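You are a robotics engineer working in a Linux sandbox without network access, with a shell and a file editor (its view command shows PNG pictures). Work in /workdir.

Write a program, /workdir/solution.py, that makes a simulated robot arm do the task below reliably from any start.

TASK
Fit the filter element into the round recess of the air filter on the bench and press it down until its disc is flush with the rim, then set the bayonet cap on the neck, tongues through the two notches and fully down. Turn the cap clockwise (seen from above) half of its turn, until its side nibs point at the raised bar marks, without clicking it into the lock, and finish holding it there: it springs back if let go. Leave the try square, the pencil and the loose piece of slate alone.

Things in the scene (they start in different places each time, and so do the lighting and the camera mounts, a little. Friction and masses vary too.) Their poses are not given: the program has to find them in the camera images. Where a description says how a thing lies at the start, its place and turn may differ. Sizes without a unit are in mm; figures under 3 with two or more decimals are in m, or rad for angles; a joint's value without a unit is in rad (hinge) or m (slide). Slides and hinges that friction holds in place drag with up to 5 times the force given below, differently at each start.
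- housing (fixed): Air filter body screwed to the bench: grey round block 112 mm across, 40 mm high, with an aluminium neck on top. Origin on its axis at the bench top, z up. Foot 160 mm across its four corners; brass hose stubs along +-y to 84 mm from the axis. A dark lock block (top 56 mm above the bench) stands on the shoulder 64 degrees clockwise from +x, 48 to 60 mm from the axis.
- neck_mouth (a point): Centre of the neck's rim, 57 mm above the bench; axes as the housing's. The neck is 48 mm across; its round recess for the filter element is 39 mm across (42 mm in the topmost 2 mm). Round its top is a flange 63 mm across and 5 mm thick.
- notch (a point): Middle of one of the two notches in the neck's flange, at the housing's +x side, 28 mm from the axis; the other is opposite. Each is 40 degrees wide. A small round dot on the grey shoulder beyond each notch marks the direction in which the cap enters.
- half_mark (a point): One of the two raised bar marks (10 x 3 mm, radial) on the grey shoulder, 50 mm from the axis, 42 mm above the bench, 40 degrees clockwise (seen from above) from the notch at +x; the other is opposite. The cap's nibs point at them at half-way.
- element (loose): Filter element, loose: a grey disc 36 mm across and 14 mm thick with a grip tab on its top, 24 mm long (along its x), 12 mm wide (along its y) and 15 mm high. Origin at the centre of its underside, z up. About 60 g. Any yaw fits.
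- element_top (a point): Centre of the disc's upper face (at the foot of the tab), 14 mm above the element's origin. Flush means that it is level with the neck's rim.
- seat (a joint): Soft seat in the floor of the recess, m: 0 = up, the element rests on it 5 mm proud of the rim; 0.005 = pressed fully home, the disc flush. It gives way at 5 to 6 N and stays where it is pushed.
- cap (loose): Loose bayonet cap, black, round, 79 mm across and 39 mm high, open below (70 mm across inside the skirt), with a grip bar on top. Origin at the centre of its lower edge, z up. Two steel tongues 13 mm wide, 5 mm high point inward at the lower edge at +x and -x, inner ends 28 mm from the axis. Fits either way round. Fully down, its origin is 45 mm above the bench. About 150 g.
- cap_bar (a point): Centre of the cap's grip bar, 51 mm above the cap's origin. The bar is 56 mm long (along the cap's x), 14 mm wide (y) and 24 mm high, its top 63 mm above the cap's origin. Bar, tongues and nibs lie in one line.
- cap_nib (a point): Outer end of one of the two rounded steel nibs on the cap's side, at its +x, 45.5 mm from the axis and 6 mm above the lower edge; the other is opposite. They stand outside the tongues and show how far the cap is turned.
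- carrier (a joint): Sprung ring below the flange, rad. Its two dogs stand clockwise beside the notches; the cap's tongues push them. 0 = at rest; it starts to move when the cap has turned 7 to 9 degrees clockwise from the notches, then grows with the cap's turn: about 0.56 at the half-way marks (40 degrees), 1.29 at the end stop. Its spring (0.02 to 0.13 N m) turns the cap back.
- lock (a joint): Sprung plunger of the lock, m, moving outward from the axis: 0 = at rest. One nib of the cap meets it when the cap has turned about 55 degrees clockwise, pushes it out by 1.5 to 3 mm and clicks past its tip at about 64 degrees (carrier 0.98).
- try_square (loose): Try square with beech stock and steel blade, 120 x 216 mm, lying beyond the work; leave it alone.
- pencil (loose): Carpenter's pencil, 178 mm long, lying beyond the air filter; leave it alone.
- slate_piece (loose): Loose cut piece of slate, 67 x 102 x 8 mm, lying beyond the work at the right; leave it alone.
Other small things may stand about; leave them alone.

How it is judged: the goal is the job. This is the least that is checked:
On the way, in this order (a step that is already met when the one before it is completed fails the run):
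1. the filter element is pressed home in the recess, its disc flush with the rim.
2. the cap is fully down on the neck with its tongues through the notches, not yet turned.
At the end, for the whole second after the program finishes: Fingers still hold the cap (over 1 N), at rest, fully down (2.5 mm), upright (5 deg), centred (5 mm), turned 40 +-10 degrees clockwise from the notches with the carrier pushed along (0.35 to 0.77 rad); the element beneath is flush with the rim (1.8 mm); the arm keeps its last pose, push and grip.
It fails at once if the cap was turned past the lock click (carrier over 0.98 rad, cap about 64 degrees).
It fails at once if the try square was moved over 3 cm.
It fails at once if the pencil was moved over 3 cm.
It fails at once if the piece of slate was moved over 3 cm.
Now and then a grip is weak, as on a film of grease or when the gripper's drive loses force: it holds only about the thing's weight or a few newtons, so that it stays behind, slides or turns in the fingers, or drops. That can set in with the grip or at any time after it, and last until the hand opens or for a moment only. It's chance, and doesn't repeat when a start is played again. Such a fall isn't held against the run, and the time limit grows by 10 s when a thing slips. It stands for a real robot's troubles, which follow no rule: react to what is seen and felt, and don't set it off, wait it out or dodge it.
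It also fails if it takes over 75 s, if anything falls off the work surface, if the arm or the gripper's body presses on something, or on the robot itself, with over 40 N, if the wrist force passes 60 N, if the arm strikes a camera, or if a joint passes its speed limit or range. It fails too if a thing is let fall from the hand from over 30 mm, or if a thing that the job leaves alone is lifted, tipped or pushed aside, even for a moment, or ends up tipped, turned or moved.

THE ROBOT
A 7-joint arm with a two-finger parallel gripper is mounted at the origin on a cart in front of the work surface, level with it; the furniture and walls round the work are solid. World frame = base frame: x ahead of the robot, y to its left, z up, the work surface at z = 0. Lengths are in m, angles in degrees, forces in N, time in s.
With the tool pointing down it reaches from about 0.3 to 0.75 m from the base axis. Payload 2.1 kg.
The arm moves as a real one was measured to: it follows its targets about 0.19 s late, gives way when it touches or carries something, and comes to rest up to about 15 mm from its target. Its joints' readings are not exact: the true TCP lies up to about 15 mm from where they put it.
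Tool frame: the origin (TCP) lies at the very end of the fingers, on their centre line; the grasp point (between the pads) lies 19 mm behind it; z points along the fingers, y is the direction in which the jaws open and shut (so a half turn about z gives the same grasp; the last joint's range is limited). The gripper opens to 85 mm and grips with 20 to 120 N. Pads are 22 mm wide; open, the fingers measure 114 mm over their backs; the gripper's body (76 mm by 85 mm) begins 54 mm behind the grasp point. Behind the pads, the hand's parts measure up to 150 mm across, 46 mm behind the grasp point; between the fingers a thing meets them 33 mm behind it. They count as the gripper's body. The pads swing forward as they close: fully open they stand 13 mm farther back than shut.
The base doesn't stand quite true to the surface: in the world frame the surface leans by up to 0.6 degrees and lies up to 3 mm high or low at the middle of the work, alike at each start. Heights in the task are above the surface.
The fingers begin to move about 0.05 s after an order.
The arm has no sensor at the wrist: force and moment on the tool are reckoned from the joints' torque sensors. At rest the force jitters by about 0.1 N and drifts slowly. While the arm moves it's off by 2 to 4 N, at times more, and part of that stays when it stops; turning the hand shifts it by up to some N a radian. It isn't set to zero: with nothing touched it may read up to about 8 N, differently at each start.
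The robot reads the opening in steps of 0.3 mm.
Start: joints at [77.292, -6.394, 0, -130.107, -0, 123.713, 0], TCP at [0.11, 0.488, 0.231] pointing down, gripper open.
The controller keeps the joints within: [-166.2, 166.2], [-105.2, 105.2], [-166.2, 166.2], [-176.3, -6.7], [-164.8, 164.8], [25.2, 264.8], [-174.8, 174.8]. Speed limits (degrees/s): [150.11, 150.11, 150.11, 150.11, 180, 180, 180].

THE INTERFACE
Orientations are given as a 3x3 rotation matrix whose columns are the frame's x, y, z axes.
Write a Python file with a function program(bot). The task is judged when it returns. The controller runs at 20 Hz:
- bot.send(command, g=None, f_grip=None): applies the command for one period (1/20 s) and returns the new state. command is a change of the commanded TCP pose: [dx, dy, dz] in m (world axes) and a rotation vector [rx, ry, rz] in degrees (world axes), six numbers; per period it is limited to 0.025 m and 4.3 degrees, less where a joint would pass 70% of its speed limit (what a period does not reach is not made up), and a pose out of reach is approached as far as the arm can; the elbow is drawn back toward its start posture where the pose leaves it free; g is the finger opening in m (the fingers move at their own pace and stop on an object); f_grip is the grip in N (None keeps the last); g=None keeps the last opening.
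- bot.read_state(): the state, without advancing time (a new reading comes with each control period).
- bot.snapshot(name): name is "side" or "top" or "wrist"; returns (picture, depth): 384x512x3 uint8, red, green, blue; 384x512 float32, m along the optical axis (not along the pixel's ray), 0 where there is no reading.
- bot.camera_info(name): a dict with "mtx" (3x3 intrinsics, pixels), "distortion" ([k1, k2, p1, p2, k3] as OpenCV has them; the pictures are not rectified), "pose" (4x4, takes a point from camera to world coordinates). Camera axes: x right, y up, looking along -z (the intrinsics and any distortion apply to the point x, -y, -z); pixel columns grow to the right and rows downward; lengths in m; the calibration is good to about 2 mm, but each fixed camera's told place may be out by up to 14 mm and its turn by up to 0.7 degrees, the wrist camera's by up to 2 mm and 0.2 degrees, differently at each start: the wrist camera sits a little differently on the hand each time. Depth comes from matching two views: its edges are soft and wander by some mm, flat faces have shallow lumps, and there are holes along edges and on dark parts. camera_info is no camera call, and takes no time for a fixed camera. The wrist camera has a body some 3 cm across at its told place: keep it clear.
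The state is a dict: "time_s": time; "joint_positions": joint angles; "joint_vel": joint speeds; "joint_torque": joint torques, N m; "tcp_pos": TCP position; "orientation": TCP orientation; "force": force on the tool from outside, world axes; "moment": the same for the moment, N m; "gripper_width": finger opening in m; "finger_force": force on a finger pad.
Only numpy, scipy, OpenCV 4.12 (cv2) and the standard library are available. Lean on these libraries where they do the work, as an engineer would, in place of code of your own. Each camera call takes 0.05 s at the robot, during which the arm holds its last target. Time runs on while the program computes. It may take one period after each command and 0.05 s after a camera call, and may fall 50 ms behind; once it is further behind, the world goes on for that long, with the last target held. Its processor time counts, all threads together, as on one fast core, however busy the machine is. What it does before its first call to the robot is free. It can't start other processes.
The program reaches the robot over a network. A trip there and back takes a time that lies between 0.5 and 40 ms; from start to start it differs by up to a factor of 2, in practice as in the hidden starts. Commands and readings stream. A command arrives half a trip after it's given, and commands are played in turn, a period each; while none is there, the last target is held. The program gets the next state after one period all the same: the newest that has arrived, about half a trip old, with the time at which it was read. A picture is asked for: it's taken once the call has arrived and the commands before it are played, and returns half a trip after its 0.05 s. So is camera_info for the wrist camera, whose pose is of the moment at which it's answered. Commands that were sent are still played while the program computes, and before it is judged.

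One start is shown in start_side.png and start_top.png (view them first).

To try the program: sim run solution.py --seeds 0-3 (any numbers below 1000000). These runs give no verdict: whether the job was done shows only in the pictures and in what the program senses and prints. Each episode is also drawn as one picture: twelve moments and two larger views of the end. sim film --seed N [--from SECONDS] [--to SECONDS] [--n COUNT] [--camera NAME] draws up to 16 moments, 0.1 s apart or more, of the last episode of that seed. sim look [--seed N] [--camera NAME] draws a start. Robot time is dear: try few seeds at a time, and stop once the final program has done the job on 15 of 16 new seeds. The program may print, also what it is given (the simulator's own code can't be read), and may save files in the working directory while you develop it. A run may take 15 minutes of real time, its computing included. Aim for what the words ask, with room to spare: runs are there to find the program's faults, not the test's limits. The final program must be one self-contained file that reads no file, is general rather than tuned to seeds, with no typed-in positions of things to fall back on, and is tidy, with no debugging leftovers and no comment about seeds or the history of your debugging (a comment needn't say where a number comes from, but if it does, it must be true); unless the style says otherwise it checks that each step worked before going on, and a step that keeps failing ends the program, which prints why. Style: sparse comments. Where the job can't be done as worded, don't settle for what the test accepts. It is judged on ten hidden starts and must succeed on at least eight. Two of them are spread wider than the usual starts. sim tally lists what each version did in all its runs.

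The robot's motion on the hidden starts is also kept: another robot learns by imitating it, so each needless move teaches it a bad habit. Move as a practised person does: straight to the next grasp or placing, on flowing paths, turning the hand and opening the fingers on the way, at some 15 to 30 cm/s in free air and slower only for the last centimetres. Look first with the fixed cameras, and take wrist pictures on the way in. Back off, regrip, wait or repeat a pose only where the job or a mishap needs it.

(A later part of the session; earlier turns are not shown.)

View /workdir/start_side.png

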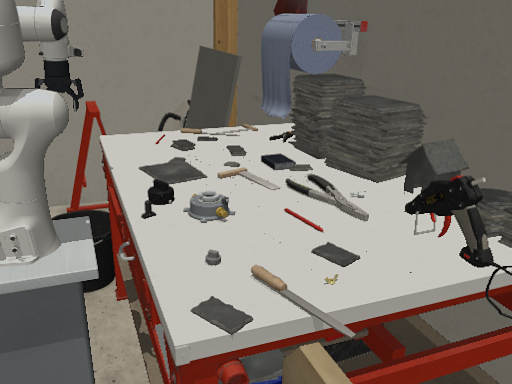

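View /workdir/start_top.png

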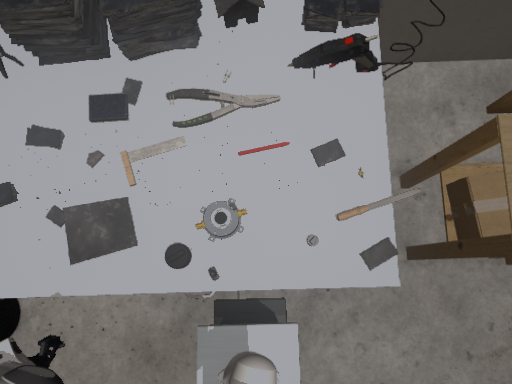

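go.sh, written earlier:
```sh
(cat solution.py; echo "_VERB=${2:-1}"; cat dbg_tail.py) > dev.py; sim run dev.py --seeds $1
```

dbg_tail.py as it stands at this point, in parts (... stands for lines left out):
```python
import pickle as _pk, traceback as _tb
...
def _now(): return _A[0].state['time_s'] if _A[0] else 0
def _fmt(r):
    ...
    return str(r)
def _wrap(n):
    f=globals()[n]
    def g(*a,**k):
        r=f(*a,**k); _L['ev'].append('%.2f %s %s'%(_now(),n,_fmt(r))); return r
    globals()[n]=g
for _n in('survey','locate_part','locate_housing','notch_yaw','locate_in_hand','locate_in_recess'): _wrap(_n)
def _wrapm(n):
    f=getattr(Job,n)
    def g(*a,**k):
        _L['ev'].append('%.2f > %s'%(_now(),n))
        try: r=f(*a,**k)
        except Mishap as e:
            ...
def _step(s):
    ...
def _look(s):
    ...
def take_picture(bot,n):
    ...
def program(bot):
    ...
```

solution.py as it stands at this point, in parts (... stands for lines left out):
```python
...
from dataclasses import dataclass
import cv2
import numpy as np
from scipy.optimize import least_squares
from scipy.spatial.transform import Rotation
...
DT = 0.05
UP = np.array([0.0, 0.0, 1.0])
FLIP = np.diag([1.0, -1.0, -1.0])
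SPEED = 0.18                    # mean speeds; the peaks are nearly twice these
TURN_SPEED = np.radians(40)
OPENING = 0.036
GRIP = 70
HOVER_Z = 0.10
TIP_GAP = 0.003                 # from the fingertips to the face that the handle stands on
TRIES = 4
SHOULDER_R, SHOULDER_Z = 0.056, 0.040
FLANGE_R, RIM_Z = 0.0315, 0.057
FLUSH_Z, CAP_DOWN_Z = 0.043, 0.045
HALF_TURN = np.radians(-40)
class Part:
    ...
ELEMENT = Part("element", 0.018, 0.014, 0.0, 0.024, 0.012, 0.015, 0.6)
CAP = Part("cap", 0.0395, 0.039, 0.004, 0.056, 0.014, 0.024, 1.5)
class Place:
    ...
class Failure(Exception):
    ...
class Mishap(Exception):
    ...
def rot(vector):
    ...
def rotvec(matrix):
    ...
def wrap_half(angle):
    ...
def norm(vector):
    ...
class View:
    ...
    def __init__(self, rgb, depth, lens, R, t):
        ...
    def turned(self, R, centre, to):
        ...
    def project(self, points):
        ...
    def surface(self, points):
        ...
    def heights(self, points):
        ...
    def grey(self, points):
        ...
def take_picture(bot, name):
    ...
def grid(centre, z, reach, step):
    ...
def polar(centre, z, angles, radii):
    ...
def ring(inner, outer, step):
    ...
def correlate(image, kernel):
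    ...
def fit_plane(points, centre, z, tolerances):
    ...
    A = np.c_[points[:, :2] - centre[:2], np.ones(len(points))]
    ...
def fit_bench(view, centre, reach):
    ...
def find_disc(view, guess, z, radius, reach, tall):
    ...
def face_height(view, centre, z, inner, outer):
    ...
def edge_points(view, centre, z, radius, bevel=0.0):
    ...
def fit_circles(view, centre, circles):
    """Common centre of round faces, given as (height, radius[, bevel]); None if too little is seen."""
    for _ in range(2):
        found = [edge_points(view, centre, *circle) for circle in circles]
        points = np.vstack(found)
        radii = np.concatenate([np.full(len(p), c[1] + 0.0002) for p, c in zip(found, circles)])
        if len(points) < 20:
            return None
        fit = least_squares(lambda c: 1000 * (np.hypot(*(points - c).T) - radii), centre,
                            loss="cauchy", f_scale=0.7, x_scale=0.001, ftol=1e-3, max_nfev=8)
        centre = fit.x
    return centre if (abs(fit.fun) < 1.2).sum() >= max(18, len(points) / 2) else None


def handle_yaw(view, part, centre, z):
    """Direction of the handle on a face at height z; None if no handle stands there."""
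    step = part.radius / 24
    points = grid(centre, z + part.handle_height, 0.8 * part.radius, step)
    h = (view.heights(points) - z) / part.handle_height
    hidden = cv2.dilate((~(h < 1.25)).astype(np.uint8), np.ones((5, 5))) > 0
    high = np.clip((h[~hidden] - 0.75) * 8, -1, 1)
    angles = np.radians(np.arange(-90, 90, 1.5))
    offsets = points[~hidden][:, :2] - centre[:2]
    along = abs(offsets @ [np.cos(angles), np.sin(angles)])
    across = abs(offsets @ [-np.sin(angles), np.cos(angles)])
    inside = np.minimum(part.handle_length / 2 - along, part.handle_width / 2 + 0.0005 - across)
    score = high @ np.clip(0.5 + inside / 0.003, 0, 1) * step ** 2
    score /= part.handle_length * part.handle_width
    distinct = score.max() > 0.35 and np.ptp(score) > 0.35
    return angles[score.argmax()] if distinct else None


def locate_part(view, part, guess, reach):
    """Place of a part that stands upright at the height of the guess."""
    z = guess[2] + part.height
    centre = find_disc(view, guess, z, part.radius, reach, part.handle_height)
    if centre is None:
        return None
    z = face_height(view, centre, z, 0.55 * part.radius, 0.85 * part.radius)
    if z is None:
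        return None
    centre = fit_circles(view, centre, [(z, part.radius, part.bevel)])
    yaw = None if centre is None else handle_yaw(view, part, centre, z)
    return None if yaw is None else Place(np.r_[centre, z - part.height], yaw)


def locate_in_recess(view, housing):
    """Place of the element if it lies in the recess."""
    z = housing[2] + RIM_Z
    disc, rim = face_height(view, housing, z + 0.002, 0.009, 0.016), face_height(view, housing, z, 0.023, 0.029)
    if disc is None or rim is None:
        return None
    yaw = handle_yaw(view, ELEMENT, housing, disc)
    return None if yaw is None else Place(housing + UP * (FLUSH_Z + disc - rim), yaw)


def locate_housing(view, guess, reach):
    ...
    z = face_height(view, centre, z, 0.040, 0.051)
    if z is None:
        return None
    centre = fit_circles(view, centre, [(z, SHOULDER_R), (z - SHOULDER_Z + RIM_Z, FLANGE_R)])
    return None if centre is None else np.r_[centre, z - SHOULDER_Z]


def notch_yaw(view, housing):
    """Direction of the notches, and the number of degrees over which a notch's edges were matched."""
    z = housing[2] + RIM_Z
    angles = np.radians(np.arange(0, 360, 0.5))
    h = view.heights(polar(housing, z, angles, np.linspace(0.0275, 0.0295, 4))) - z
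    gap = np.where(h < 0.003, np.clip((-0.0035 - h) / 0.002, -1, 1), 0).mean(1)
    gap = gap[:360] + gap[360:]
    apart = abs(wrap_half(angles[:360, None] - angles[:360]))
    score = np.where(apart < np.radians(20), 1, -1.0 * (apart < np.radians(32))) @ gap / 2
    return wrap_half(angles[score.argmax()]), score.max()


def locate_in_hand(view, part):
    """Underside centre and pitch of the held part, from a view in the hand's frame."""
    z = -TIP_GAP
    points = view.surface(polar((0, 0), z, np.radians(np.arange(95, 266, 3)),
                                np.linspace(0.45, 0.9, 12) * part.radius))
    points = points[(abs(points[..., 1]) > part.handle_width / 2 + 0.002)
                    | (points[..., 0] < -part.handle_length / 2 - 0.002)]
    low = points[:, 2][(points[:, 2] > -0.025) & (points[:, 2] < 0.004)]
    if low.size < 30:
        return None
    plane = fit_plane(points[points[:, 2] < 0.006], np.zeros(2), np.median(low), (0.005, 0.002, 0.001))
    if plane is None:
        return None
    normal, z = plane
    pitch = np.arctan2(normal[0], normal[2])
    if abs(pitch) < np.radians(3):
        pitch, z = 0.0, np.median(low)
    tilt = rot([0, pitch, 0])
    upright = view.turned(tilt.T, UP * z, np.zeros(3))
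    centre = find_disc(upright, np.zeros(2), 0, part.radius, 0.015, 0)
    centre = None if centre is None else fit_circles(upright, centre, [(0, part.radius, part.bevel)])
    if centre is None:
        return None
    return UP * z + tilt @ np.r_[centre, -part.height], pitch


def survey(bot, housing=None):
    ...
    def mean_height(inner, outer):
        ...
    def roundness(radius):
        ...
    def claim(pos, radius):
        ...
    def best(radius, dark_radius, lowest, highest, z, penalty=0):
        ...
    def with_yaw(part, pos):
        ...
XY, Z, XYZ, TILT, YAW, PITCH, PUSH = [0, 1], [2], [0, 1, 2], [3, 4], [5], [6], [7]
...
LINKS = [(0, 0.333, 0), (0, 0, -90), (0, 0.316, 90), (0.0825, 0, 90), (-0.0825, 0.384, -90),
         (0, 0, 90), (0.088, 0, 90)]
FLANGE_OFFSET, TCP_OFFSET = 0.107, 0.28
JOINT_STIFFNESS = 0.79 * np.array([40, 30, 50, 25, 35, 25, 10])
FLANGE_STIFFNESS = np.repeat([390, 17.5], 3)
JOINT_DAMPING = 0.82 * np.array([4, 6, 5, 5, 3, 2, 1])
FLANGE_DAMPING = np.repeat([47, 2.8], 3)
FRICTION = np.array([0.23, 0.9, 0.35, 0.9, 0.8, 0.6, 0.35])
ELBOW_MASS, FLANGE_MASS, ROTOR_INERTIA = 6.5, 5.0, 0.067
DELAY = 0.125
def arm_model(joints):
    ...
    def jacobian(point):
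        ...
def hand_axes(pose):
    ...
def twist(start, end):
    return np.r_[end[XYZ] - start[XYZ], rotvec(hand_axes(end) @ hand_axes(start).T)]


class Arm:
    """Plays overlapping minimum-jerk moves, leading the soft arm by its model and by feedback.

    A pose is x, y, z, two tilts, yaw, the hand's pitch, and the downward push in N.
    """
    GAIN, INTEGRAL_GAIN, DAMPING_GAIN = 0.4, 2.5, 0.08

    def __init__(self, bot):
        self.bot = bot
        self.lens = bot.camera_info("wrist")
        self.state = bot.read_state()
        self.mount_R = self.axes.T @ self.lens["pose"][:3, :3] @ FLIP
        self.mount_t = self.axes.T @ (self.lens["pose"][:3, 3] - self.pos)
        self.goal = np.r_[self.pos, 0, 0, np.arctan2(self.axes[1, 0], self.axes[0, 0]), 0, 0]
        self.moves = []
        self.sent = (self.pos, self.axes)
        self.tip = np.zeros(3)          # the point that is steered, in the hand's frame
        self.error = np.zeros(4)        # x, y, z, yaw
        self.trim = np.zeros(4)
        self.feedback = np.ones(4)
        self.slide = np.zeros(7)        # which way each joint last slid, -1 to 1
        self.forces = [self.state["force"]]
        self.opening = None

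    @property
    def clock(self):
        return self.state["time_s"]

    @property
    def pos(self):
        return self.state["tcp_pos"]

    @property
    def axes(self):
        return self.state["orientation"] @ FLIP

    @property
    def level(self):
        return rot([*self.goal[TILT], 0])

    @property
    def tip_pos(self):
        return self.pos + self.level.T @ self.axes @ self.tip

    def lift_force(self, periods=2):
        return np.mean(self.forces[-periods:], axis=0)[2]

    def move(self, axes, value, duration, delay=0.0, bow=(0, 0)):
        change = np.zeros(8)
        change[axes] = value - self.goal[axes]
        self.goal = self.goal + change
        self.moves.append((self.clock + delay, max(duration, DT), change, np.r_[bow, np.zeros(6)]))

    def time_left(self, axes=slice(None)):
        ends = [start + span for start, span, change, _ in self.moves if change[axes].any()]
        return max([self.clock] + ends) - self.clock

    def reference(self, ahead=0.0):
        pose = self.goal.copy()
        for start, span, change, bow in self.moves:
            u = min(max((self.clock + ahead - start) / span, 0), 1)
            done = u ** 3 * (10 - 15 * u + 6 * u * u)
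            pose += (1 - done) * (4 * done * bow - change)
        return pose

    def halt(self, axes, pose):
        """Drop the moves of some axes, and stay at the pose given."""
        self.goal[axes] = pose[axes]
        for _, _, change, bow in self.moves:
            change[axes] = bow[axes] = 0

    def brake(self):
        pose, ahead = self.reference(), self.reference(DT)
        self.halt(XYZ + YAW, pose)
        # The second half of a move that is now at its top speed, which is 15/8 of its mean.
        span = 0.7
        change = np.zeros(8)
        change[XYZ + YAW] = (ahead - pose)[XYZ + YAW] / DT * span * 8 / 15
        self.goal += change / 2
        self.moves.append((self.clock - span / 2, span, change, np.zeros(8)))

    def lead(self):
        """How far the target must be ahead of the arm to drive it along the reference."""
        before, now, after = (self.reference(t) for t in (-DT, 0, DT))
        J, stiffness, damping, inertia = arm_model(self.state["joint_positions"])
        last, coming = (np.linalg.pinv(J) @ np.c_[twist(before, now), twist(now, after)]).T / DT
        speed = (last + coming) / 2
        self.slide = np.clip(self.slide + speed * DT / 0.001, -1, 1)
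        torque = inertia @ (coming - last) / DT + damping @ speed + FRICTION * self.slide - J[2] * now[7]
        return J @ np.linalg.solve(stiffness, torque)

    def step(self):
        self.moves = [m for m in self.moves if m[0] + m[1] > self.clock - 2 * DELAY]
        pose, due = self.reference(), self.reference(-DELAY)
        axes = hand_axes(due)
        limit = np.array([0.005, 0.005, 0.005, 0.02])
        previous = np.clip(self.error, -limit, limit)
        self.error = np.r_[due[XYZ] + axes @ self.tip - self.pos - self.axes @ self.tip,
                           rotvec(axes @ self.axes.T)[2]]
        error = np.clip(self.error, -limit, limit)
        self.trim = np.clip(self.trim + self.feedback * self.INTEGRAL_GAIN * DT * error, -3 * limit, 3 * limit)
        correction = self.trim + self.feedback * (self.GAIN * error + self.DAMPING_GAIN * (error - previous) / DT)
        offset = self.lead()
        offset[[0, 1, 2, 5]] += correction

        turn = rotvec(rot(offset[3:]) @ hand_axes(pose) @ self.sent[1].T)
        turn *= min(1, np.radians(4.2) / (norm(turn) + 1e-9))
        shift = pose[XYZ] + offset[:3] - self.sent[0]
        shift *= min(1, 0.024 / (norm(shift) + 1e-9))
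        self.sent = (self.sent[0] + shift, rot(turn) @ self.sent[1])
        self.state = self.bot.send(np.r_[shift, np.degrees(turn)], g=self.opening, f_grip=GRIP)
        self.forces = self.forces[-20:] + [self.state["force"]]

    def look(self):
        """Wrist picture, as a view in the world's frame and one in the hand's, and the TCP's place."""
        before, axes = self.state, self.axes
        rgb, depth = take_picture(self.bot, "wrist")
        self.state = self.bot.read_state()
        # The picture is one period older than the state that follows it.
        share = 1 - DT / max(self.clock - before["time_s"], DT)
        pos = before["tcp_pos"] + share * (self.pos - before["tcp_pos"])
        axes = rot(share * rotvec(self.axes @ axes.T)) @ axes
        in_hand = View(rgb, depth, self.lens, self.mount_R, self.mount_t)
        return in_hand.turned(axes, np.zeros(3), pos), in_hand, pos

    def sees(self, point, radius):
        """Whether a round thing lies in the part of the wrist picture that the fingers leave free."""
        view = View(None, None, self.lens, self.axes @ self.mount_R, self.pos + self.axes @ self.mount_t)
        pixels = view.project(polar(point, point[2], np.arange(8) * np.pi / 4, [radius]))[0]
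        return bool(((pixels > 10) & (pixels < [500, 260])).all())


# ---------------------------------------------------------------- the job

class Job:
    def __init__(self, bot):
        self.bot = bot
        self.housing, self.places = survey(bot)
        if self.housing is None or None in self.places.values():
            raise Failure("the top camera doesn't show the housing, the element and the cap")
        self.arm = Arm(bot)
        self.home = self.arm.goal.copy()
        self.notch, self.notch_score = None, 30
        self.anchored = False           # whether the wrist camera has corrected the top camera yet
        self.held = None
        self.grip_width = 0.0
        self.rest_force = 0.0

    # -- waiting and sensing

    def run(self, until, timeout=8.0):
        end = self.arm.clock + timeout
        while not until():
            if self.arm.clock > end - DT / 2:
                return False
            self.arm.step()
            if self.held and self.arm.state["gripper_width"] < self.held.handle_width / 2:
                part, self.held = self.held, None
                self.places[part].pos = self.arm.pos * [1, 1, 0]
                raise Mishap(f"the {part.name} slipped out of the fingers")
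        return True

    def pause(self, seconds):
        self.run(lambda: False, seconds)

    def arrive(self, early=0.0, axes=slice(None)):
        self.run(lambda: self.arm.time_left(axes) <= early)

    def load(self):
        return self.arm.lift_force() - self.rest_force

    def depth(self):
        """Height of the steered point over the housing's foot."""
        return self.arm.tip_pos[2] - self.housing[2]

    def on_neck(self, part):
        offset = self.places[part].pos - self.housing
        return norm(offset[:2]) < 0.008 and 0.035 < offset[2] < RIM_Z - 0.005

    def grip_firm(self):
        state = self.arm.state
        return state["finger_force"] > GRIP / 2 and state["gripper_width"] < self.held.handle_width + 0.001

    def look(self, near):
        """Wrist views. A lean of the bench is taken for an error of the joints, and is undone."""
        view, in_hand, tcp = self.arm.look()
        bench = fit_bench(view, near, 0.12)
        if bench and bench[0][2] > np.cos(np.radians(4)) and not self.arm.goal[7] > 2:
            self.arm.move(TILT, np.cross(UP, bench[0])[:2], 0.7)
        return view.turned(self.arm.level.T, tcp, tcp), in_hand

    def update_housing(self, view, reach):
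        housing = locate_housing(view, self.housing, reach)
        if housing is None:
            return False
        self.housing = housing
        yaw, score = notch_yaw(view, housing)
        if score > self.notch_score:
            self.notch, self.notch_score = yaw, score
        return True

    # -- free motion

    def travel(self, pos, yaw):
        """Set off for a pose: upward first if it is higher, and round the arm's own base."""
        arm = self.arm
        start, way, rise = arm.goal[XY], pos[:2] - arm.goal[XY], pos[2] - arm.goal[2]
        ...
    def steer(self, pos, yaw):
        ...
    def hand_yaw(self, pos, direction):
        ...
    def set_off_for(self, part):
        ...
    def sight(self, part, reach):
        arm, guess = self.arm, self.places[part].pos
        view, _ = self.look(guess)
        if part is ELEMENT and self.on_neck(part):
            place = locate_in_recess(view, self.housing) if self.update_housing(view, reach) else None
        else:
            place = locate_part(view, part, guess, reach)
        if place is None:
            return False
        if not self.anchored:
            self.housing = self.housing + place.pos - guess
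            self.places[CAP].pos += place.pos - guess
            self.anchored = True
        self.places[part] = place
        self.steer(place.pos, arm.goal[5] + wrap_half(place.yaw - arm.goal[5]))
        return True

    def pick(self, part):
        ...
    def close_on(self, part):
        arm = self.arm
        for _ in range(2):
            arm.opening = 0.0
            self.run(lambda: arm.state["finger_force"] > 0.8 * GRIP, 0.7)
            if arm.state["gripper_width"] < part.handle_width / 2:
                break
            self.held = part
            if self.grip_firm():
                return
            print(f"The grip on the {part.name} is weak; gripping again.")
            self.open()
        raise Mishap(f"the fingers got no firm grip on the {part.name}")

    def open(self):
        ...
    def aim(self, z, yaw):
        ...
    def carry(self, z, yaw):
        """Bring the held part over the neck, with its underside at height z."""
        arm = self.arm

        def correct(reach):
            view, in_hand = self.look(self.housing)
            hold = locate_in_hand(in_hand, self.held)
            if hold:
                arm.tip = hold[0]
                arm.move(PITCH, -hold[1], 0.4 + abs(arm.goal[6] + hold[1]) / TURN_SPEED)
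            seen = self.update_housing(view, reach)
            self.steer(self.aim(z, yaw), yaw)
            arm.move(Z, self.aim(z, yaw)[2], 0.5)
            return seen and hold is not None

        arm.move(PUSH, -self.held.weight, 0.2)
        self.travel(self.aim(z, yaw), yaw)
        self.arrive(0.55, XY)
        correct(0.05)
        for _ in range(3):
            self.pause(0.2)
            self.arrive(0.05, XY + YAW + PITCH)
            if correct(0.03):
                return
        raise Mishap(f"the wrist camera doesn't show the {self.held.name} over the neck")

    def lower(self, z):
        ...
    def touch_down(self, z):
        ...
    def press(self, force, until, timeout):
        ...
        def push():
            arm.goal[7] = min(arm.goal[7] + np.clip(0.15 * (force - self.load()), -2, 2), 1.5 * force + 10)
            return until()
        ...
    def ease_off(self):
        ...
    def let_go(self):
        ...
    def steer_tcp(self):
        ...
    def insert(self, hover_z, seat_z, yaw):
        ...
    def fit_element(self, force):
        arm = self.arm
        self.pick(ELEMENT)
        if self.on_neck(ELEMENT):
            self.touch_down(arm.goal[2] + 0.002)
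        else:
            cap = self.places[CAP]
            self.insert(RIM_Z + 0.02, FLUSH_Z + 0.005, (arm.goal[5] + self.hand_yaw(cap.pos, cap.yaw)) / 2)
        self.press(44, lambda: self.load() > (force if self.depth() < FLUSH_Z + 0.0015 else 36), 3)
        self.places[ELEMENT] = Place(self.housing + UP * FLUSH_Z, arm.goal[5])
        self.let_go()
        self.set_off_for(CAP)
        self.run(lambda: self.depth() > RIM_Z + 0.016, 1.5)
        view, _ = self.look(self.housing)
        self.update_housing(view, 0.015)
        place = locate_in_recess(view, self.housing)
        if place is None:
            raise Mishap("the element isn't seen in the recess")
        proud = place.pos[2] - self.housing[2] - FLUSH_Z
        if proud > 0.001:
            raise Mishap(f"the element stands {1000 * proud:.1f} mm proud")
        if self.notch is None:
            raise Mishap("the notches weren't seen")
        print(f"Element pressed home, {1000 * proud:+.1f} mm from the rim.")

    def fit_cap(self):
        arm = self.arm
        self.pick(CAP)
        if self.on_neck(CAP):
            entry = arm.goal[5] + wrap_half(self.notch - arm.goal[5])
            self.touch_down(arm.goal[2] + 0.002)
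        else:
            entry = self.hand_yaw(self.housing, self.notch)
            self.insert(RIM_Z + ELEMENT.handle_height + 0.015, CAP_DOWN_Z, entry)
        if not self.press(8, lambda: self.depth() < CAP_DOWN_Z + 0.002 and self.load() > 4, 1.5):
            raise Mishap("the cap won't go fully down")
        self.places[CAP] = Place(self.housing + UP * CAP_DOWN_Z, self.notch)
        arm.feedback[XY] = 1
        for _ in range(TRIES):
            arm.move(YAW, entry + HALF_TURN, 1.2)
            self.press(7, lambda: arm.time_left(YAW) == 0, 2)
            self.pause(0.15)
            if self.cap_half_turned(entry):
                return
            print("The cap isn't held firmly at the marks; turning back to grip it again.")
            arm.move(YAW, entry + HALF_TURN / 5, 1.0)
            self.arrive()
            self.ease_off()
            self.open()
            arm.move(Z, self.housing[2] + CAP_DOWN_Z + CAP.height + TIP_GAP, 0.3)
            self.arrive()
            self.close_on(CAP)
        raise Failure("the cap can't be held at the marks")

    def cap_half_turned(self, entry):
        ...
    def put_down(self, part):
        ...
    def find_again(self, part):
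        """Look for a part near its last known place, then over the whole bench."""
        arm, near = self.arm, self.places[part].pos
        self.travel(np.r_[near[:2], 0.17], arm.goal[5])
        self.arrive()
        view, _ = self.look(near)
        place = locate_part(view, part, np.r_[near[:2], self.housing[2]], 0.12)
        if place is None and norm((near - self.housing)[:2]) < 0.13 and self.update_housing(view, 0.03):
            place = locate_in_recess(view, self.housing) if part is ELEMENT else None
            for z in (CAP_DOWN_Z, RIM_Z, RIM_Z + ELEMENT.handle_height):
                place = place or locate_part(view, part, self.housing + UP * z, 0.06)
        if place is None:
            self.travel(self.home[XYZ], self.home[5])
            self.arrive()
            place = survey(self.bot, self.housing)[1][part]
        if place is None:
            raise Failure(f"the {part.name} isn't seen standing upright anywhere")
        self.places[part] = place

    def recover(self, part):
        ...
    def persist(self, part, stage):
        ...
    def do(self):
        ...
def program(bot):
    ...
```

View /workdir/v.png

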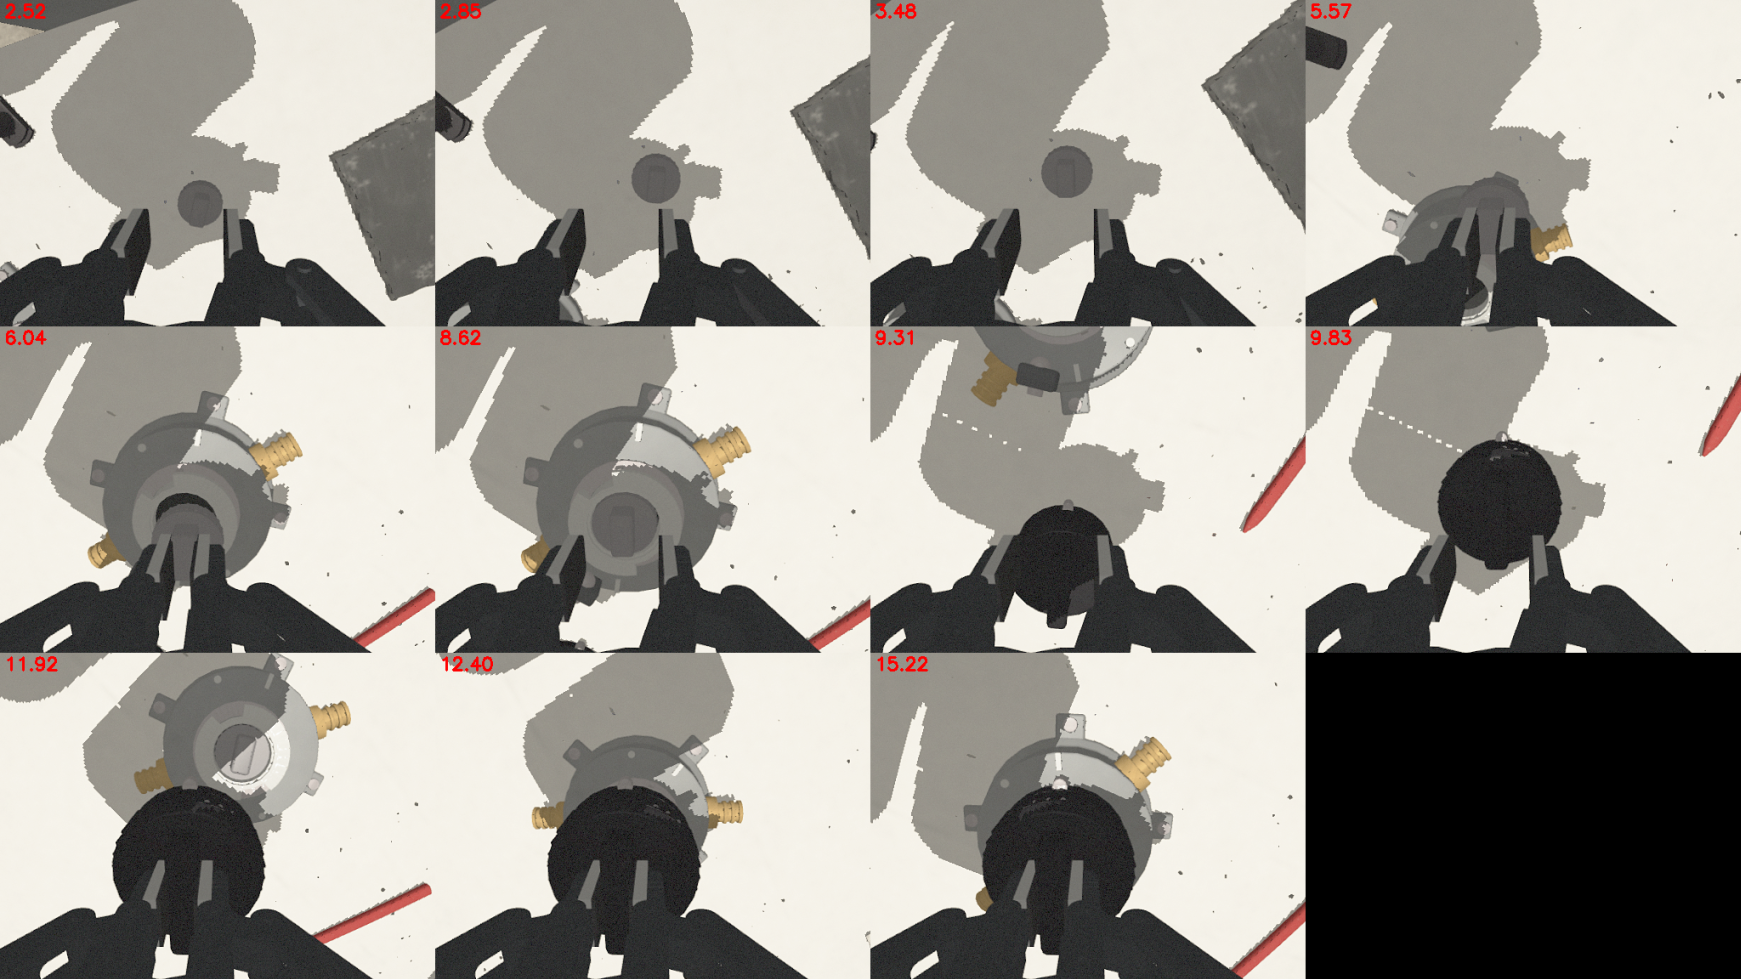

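```bash
cd /workdir; cat > t2.py <<'E'
import pickle,numpy as np,cv2,time
from solution import *
np.set_printoptions(precision=1,suppress=True,linewidth=200)
rows=[]
for f,H in(('r355743',[.513,.059,.006]),('old1',[.505,-.026,.004])):
  L=pickle.load(open(f'd/{f}.pkl','rb'))
  for t,rgb,d,lens,R,tt,Rh,th,tcp in L['pics']:
    v=View(rgb,d,lens,R,tt);g=np.array([.4154,.2215,0] if t<2.6 else H);b=fit_bench(v,g,.12)
    if not b: continue
    if t<2.6 and f[0]=='r':
        print(b,np.degrees(b[0][:2]));v=v.turned(rot(np.cross(b[0],UP)),tcp,tcp);c=find_disc(v,g,.014,.018,.05,.015);print(c,face_height(v,c,.014,.01,.015),locate_part(v,ELEMENT,g,.05));continue
    v=v.turned(rot(np.cross(b[0],UP)),tcp,tcp);h=locate_housing(v,g,.03)
    if h is None:continue
    y,s=notch_yaw(v,h);print(f,t,h*1e3,'%.1f'%(fit_bench(v,h,.12)[1]*1e3),np.degrees(y),s)
    A=np.radians(np.arange(-110,250,.25))
    hh=v.heights(polar(h,h[2]+.057,A,np.linspace(.022,.035,40)))-h[2]
    a=cv2.applyColorMap(np.clip((np.nan_to_num(hh.T)-.04)/.025*255,0,255).astype('u1'),2)
    g=v.grey(polar(h,h[2]+.042,A,np.linspace(.043,.057,56))).T.astype('u1')
    im=np.vstack([a,cv2.cvtColor(g,8)])
    for k in(0,180,-40,140):im[::3,int((-23+k+110)*4)]=(0,0,255)
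    rows.append(im)
cv2.imwrite('v.png',np.vstack(rows))
E
python3 t2.py
```

View /workdir/v.png

```text
(array([-0.,  0.,  1.]), np.float64(0.00276461676179887)) [-1.4  0.5]
[0.4 0.2] 0.01746428106780308 None
r355743 6.0417 [513.1  59.6   6.1] 4.8 -22.999999999999993 60.704834657941035
r355743 8.625 [513.7  58.5   7.2] 5.9 -24.99999999999997 102.86428236213908
r355743 9.3083 [510.6  56.    7.5] 6.2 70.49999999999999 6.75
r355743 11.9167 [511.8  58.6   6.9] 5.6 -22.999999999999993 118.22677431792144
r355743 12.4 [513.8  59.2   6.3] 5.0 0.0 0.0
r355743 15.225 [513.3  59.1   6.1] 4.8 0.0 0.0
old1 6.7667 [505.5 -24.6   4. ] 2.6 -24.500000000000004 57.55030889471185
old1 7.1917 [504.9 -26.2   4.3] 2.9 -22.999999999999993 60.36747691521507
old1 10.775 [505.  -26.8   5.5] 4.1 -22.999999999999993 120.81165707590469
old1 11.5083 [503.1 -28.6   5.9] 4.4 -21.000000000000018 104.0251433332573
old1 11.8917 [501.1 -28.9   6.2] 4.9 -29.999999999999964 11.875
old1 15.2583 [500.2 -25.9   5. ] 3.5 -22.999999999999993 113.8445973978047
old1 15.9917 [504.6 -27.3   4.3] 2.8 0.0 0.0
old1 19.675 [503.5 -28.4   4.5] 2.9 0.0 0.0
```

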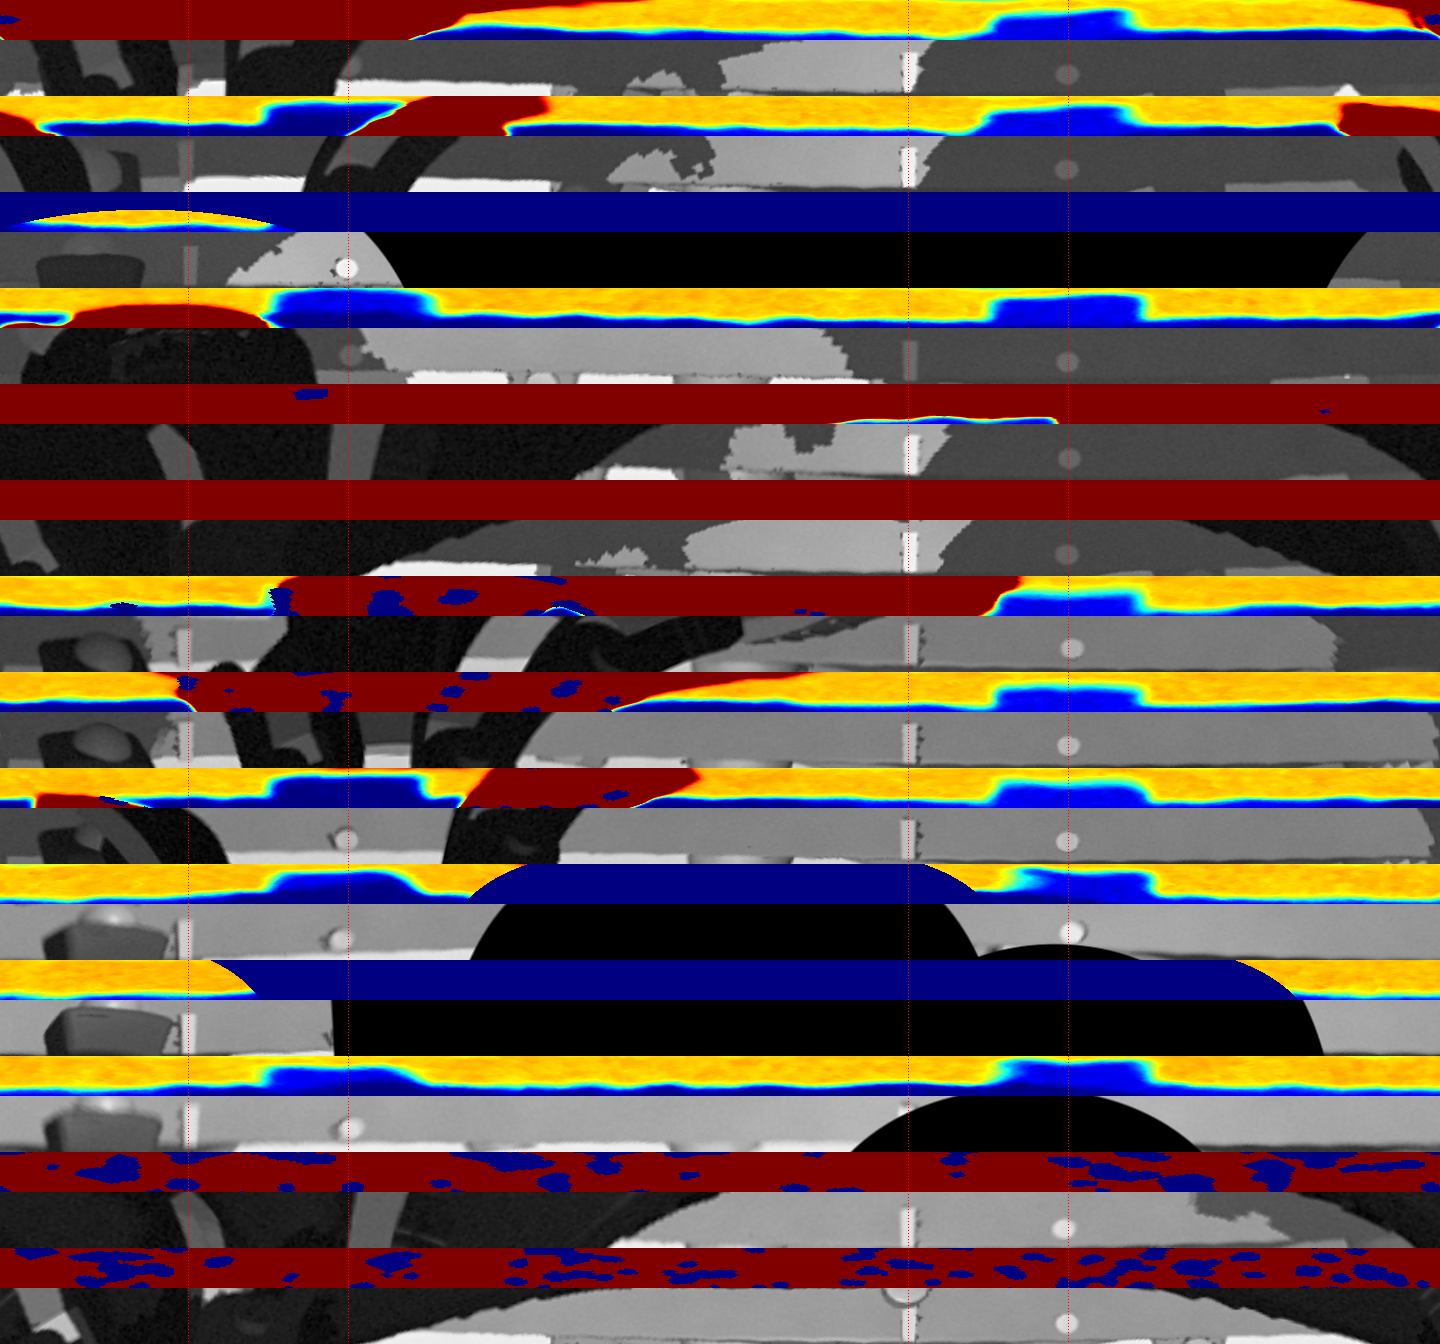

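```bash
cd /workdir; cat > t3.py <<'E'
import pickle,numpy as np,cv2,time
from solution import *
np.set_printoptions(precision=1,suppress=True,linewidth=200)
t,rgb,d,lens,R,tt,Rh,th,tcp=pickle.load(open('d/r355743.pkl','rb'))['pics'][0]
v=View(rgb,d,lens,R,tt);g=np.array([.4154,.2215,0]);b=fit_bench(v,g,.12);v=v.turned(rot(np.cross(b[0],UP)),tcp,tcp)
c=find_disc(v,g,.014,.018,.05,.015);z=face_height(v,c,.014,.01,.015);print(c*1e3);c2=fit_circles(v,c,[(z,.018)]);print(c2)
e=edge_points(v,c,z,.018);print(np.hypot(*(e-c).T)*1e3)
h=v.heights(grid(c,z,.03,.0001));im=cv2.applyColorMap(np.clip(np.nan_to_num(h)/.04*255,0,255).astype('u1'),2);cv2.circle(im,(300,300),180,(0,0,0));cv2.imwrite('v.png',im)
E
python3 t3.py
```

View /workdir/v.png

```text
[424.4 236.5]
[0.4 0.2]
[18.9 18.6 18.6 18.6 18.4 18.4 18.4 18.6 18.6 18.6 18.6 18.6 18.6 18.4 18.9 18.1 17.9 17.9 17.6 17.9 17.9 18.1 18.4 18.6 18.9 19.1 18.9 19.1 19.4 19.1 19.1 18.9 18.9 18.6 18.6 18.1 17.9 17.6 17.4
 17.1 16.9 16.6 16.6 16.4 16.4 16.4 16.4 16.4 16.4 16.6 16.6 16.4 16.4 16.4 16.6 16.6 16.4 16.4 16.4 16.6 16.6 16.9 16.9 16.9 16.9 16.9 16.9 16.9 16.9 16.9 16.6 16.6 16.4 16.4 16.4 16.1 16.1 16.1
 15.9 16.1 16.1 16.1 16.1 16.1 16.1 16.1 16.4 16.1 16.1 16.4 16.1 16.4 16.4 16.4 16.4 16.4 16.6 16.6 16.6 16.9 17.1 17.1 17.4 17.4 17.4 17.4 17.6 17.6 17.9 17.9 17.6 17.6 17.6 17.4 17.4 17.4 17.6
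 17.4 17.1 17.1 17.1 17.1 17.4 17.4 17.6 17.6 17.6 17.9 17.9 17.9 18.1 18.1 18.1 17.9 17.6]
```

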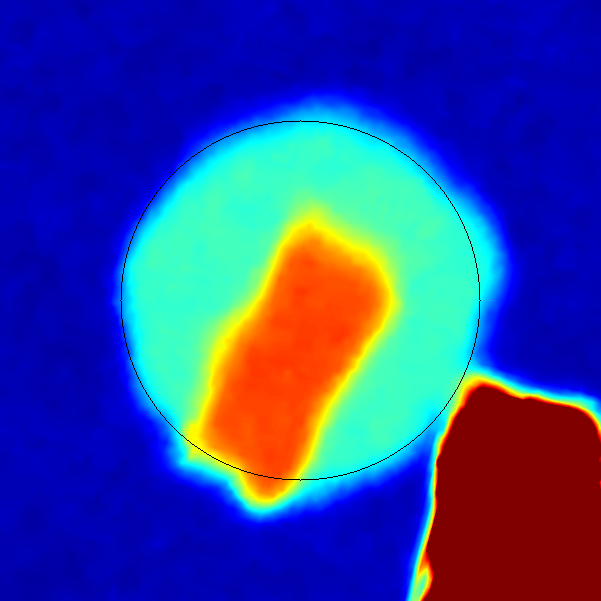

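```bash
cd /workdir; cat >> t3.py <<'E'
import inspect,solution
src=inspect.getsource(handle_yaw).replace("    distinct =","    print(score[::6]*100,hidden.mean())\n    distinct =");exec(src)
print(c2*1e3,handle_yaw(v,ELEMENT,c2,z),z)
src=inspect.getsource(locate_part).replace("    return None if yaw","    print(centre,z,yaw)\n    return None if yaw");exec(src);print(locate_part(v,ELEMENT,g,.05))
E
python3 t3.py | tail -8
```

```text
 17.1 16.9 16.6 16.6 16.4 16.4 16.4 16.4 16.4 16.4 16.6 16.6 16.4 16.4 16.4 16.6 16.6 16.4 16.4 16.4 16.6 16.6 16.9 16.9 16.9 16.9 16.9 16.9 16.9 16.9 16.9 16.6 16.6 16.4 16.4 16.4 16.1 16.1 16.1
 15.9 16.1 16.1 16.1 16.1 16.1 16.1 16.1 16.4 16.1 16.1 16.4 16.1 16.4 16.4 16.4 16.4 16.4 16.6 16.6 16.6 16.9 17.1 17.1 17.4 17.4 17.4 17.4 17.6 17.6 17.9 17.9 17.6 17.6 17.6 17.4 17.4 17.4 17.6
 17.4 17.1 17.1 17.1 17.1 17.4 17.4 17.6 17.6 17.6 17.9 17.9 17.9 18.1 18.1 18.1 17.9 17.6]
[-14.2  -7.7   0.3   8.3  16.   23.3  27.8  28.6  27.2  23.3  17.5  10.9   3.4  -5.1 -12.6 -18.2 -21.3 -22.5 -21.7 -18.9] 0.005917159763313609
[426.  237.1] None 0.01746428106780308
[-14.1  -7.5   0.5   8.4  16.2  23.5  28.1  28.9  27.5  23.5  17.7  11.1   3.6  -5.  -12.4 -18.  -21.2 -22.4 -21.5 -18.8] 0.005917159763313609
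[0.4 0.2] 0.017439545325540873 None
None
```

```bash
cd /workdir; cat > ed.py <<'E'
class Ed:
    def __init__(s): s.s=open('solution.py').read()
    def rep(s,a,b):
        assert s.s.count(a)==1,(s.s.count(a),a)
        s.s=s.s.replace(a,b)
    def cut(s,a,b,new):
        i=s.s.index(a);j=s.s.index(b,i);s.s=s.s[:i]+new+s.s[j:]
    def save(s): open('solution.py','w').write(s.s)
E
python3 - <<'E'
from ed import Ed
e=Ed();rep=e.rep
rep("(h[~hidden] - 0.75) * 8","(h[~hidden] - 0.6) * 6")
rep("score.max() > 0.35 and np.ptp(score) > 0.35","score.max() > 0.2 and np.ptp(score) > 0.25")
e.cut("def notch_yaw","def locate_in_hand",'''class NotchFinder:
    """Sums the evidence for the notches' direction: coarse from their depth, fine from the marks."""
    ANGLES = np.radians(np.arange(0, 360, 0.5))
    APART = np.degrees(abs(wrap_half(ANGLES[:360, None] - ANGLES[:360])))

    def __init__(self):
        self.gaps, self.marks = np.zeros(360), np.zeros(360)

    def add(self, view, housing):
        z = housing[2] + RIM_Z
        h = view.heights(polar(housing, z, self.ANGLES, np.linspace(0.0275, 0.0295, 4))) - z
        gap = np.where(h < 0.003, np.clip((-0.0035 - h) / 0.002, -1, 1), 0).mean(1).reshape(2, -1).sum(0)
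        self.gaps += np.where(self.APART < 20, 1, -1.0 * (self.APART < 32)) @ gap / 2

        z = housing[2] + SHOULDER_Z + 0.002
        points = polar(housing, z, self.ANGLES, np.linspace(0.050, 0.053, 4))
        light = np.log(view.grey(points).mean(1) + 5)
        light[~(abs(view.heights(points) - z) < 0.006).all(1)] = np.nan
        centre = sum(np.roll(light, k) for k in range(-4, 5)) / 9
        ridge = centre - np.maximum(np.roll(centre, 12), np.roll(centre, -12))
        ridge = np.tanh(np.nan_to_num(ridge).clip(0) / 0.5).reshape(2, -1).sum(0)
        self.marks += ridge + np.roll(ridge, round(-2 * np.degrees(HALF_TURN)))

    def yaw(self):
        if self.gaps.max() < 30:
            return None
        coarse = self.gaps.argmax()
        marks = np.where(self.APART[coarse] < 7, self.marks, 0)
        return wrap_half(self.ANGLES[marks.argmax() if marks.max() > 0.3 else coarse])


''')
rep("        self.notch, self.notch_score = None, 30\n","        self.notches = NotchFinder()\n        self.bench_z = 0.0\n")
rep("        self.grip_width = 0.0\n","")
rep('state["gripper_width"] < self.held.handle_width + 0.001','abs(state["gripper_width"] - self.held.handle_width + 0.0015) < 0.002')
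e.cut("        bench = fit_bench(view, near, 0.12)","    # -- free motion",'''        bench = fit_bench(view, near, 0.12)
        if bench and bench[0][2] > np.cos(np.radians(4)):
            self.arm.move(TILT, np.cross(UP, bench[0])[:2], 0.7)
            self.bench_z = tcp[2] + bench[0] @ (np.r_[near[:2], bench[1]] - tcp)
        return view.turned(self.arm.level.T, tcp, tcp), in_hand

    def update_housing(self, view, reach):
        housing = locate_housing(view, np.r_[self.housing[:2], self.bench_z], reach)
        if housing is not None:
            self.housing = housing
            self.notches.add(view, housing)
        return housing is not None

''')
rep("""            place = locate_part(view, part, guess, reach)
""","""            z = guess[2] if guess[2] > self.bench_z + 0.025 else self.bench_z
            place = locate_part(view, part, np.r_[guess[:2], z], reach)
""")
e.cut("        for _ in range(2):\n            arm.opening = 0.0","        raise Mishap(f\"the fingers got no",'''        for _ in range(2):
            self.held, arm.opening = part, 0.0
            if self.run(self.grip_firm, 0.7):
                return
            print(f"The grip on the {part.name} is weak; gripping again.")
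            self.open()
''')
rep("""        self.arrive(0.55, XY)
        correct(0.05)
""","""        self.run(lambda: arm.time_left(XY) < 0.3 or
                 (arm.time_left(XY) < 0.6 and arm.sees(self.housing + UP * SHOULDER_Z, 0.01)))
        correct(0.05)
""")
rep("np.clip(0.15 * (force - self.load()), -2, 2)","np.clip(0.12 * (force - self.load()), -2, 1.2)")
rep("if self.notch is None:","if self.notches.yaw() is None:")
rep("""        self.pick(CAP)
""","""        self.pick(CAP)
        notch = self.notches.yaw()
""")
e.s=e.s.replace("self.notch -","notch -").replace("self.notch)","notch)")
rep("np.r_[near[:2], self.housing[2]], 0.12","np.r_[near[:2], self.bench_z], 0.12")
e.save()
d=open('dbg_tail.py').read().replace("'notch_yaw',","")
d+='''
_ad=NotchFinder.add
def _add(s,v,h):
    n=NotchFinder();_ad(n,v,h);_ad(s,v,h);_L['ev'].append('     notch all %.1f (%.0f %.2f) this: gap %.1f marks %.1f (%.2f)'%(np.degrees(s.yaw() or 0),s.gaps.max(),s.marks.max(),np.degrees(wrap_half(s.ANGLES[n.gaps.argmax()])),np.degrees(wrap_half(s.ANGLES[n.marks.argmax()])),n.marks.max()))
NotchFinder.add=_add
'''
open('dbg_tail.py','w').write(d)
E
bash go.sh 4-6
```

```text
seed 4: ran (17.39 s, 0.11 s of it while the program computed)
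  peaks (forces smoothed over 0.04 s; joint_speed as a share of its limit): {'wrist_N': 24.36, 'joint_speed': 0.35}
  printed:
    Element pressed home, +0.1 mm from the rim.
    Cap turned 40.4 degrees, +0.0 mm from fully down.
    r351996
    0.00 survey [564.9   4.4   0. ] [490.9 241.6   0. ] yaw -5.1 [ 513.7 -238.4    0. ] yaw -27.7
    0.00 > set_off_for
    0.00 > fit_element
    0.00 > pick
    2.38 locate_part [509.5 241.8   2.4] yaw 0.0
    3.02 locate_part [509.2 240.9   2.1] yaw -1.5
    3.67 > close_on
    3.97 > insert
    3.97 > carry
    5.55 locate_in_hand [ -0.9  -0.5 -16.1] -0.0598
    5.55 locate_housing [ 5.833e+02 -5.000e-01  4.300e+00]
         notch all -22.5 (63 1.15) this: gap -25.0 marks -22.5 (1.15)
    6.08 locate_in_hand [ -1.   -0.2 -15.9] -0.0729
    6.08 locate_housing [582.9  -2.7   4.5]
         notch all -23.0 (124 2.24) this: gap -24.5 marks -23.5 (1.14)
    6.08 > lower
    6.63 > touch_down
    8.13 > let_go
    8.63 > set_off_for
    9.17 locate_housing [582.6  -3.6   4.4]
         notch all -23.5 (244 3.24) this: gap -24.5 marks -24.0 (1.05)
    9.17 locate_in_recess [582.6  -3.6  47.5] yaw -19.5
    9.17 > fit_cap
    9.17 > pick
    10.15 locate_part [ 534.1 -251.8    6.4] yaw -34.5
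    10.72 locate_part [ 532.9 -252.2    7.2] yaw -30.0
    11.18 > close_on
    11.43 > insert
    11.43 > carry
    12.86 locate_in_hand [  2.2  -0.1 -41.9] 0.0000
    12.86 locate_housing [581.3  -4.1   5.4]
         notch all -23.5 (361 4.10) this: gap -23.0 marks -24.0 (0.92)
    13.39 locate_in_hand [  2.4  -0.2 -41.9] 0.0000
    13.39 locate_housing [583.   -3.3   4.7]
         notch all -23.5 (361 4.96) this: gap 0.0 marks -23.5 (0.86)
    13.39 > lower
    13.79 > touch_down
    15.99 > cap_half_turned
    16.07 locate_in_hand [  2.5  -0.4 -41.8] 0.0000
    16.07 locate_housing [582.2  -2.9   4.6]
         notch all -23.5 (361 5.91) this: gap 0.0 marks -24.0 (0.95)
    16.07 < cap_half_turned True
seed 5: ran (30.05 s, 0.16 s of it while the program computed)
  peaks (forces smoothed over 0.04 s; joint_speed as a share of its limit): {'wrist_N': 23.26, 'joint_speed': 0.34}
  printed:
    Element pressed home, +0.1 mm from the rim.
    Mishap: the cap won't go fully down.
    Cap turned 40.0 degrees, -0.1 mm from fully down.
    r328905
    0.00 survey [498.6 -12.7   0. ] [ 516.1 -251.3    0. ] yaw 28.9 [493.8 225.7   0. ] yaw 64.1
    0.00 > set_off_for
    0.00 > fit_element
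    0.00 > pick
    3.91 locate_part [ 522.9 -258.8    7.4] yaw 27.0
    4.67 locate_part [ 522.8 -260.2    7.8] yaw 25.5
    5.28 > close_on
    5.53 > insert
    5.53 > carry
    7.14 locate_in_hand [ -0.5   0.4 -15.8] -0.0636
    7.14 locate_housing [505.5 -16.7   5.7]
         notch all -11.5 (52 1.26) this: gap -13.5 marks -11.5 (1.26)
    7.67 locate_in_hand [ -0.6   0.2 -15.7] -0.0729
    7.67 locate_housing [505.3 -15.4   5.3]
         notch all -11.5 (118 2.58) this: gap -13.0 marks -11.5 (1.32)
    7.67 > lower
    7.97 > touch_down
    9.37 > let_go
    9.82 > set_off_for
    10.33 locate_housing [505.2 -15.1   5.2]
         notch all -12.0 (200 3.46) this: gap -12.0 marks -12.0 (0.93)
    10.33 locate_in_recess [505.2 -15.1  48.4] yaw 39.0
    10.33 > fit_cap
    10.33 > pick
    11.25 locate_part None
    11.57 locate_part [500.7 228.3   3.8] yaw 63.0
    12.09 locate_part [501.2 228.5   3.5] yaw 63.0
    12.59 > close_on
    12.84 > insert
    12.84 > carry
    14.66 locate_in_hand [  2.7   0.4 -42.2] 0.0000
    14.66 locate_housing [505.2 -13.1   5.3]
         notch all -11.5 (270 4.02) this: gap -15.5 marks 29.0 (0.62)
    15.22 locate_in_hand [  2.5   0.3 -42.1] 0.0000
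    15.22 locate_housing [505.3 -14.4   5.6]
         notch all -11.5 (270 5.20) this: gap 0.0 marks -12.0 (1.20)
    15.22 > lower
    15.62 > touch_down
    17.93 ! fit_cap the cap won't go fully down
    17.93 > recover
    18.18 > put_down
    20.32 > touch_down
    21.02 > let_go
    21.48 > find_again
    22.59 locate_part [502.6 228.5   3.9] yaw -12.0
    22.59 > set_off_for
    22.59 > fit_cap
    22.59 > pick
    22.67 locate_part [502.5 228.2   3.9] yaw -12.0
    23.18 locate_part [503.  228.7   3.9] yaw -12.0
    23.68 > close_on
    23.93 > insert
    23.93 > carry
    25.30 locate_in_hand [  2.    0.3 -41.7] 0.0000
    25.30 locate_housing [505.4 -12.4   4.8]
         notch all -11.5 (371 6.31) this: gap -14.0 marks -11.0 (1.16)
    25.88 locate_in_hand [  1.8   0.2 -41.7] 0.0000
    25.88 locate_housing [505.2 -14.4   5.5]
         notch all -11.5 (371 7.46) this: gap 0.0 marks -12.0 (1.17)
    25.88 > lower
    26.27 > touch_down
    28.62 > cap_half_turned
    28.69 locate_in_hand [  1.9   0.2 -41.6] 0.0000
    28.69 locate_housing [505.6 -14.6   5.3]
         notch all -11.5 (371 8.73) this: gap 0.0 marks -12.0 (1.29)
    28.69 < cap_half_turned True
seed 6: ran (18.01 s, 0.16 s of it while the program computed)
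  peaks (forces smoothed over 0.04 s; joint_speed as a share of its limit): {'wrist_N': 24.84, 'joint_speed': 0.37}
  printed:
    Element pressed home, +0.1 mm from the rim.
    Cap turned 39.8 degrees, +0.1 mm from fully down.
    r333143
    0.00 survey [442.6   1.5   0. ] [ 455.7 -236.1    0. ] yaw 21.6 [553.4 175.9   0. ] yaw -23.6
    0.00 > set_off_for
    0.00 > fit_element
    0.00 > pick
    3.70 locate_part [ 463.8 -237.5    8.8] yaw 18.0
    4.47 locate_part [ 462.7 -238.9    9.5] yaw 18.0
    5.07 > close_on
    5.32 > insert
    5.32 > carry
    6.63 locate_in_hand [ -1.3   0.5 -17.2] 0.0000
    6.63 locate_housing [451.4   2.    8.1]
         notch all -7.0 (110 1.21) this: gap -7.0 marks -7.0 (1.21)
    7.20 locate_in_hand [ -1.2   0.4 -17.2] 0.0000
    7.20 locate_housing [453.2   3.3   7.2]
         notch all -6.5 (171 2.48) this: gap -7.5 marks -6.5 (1.27)
    7.20 > lower
    7.50 > touch_down
    9.05 > let_go
    9.50 > set_off_for
    10.02 locate_housing [453.3   3.9   7.2]
         notch all -6.5 (287 3.73) this: gap -7.5 marks -6.5 (1.25)
    10.02 locate_in_recess [453.3   3.9  50.2] yaw -3.0
    10.02 > fit_cap
    10.02 > pick
    10.78 locate_part [565.4 180.5   7. ] yaw -24.0
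    11.30 locate_part [566.3 181.9   6.7] yaw -24.0
    11.80 > close_on
    12.05 > insert
    12.05 > carry
    13.27 locate_in_hand [  0.    0.1 -42. ] 0.0000
    13.27 locate_housing [454.3   4.8   7.1]
         notch all -6.5 (391 4.72) this: gap -7.5 marks -6.0 (1.07)
    13.78 locate_in_hand [  0.1   0.3 -42. ] 0.0000
    13.78 locate_housing [454.1   4.5   7.5]
         notch all -6.5 (391 5.76) this: gap 0.0 marks -5.5 (1.16)
    13.78 > lower
    14.23 > touch_down
    16.58 > cap_half_turned
    16.65 locate_in_hand [  0.    0.1 -41.9] 0.0000
    16.65 locate_housing [454.    3.6   7.3]
         notch all -6.0 (391 6.87) this: gap 0.0 marks -6.0 (1.14)
    16.65 < cap_half_turned True
seed 4 drawn, picture: /workdir/pics/film_18_4.png
seed 5 drawn, picture: /workdir/pics/film_18_5.png
seed 6 drawn, picture: /workdir/pics/film_18_6.png
3 run
```

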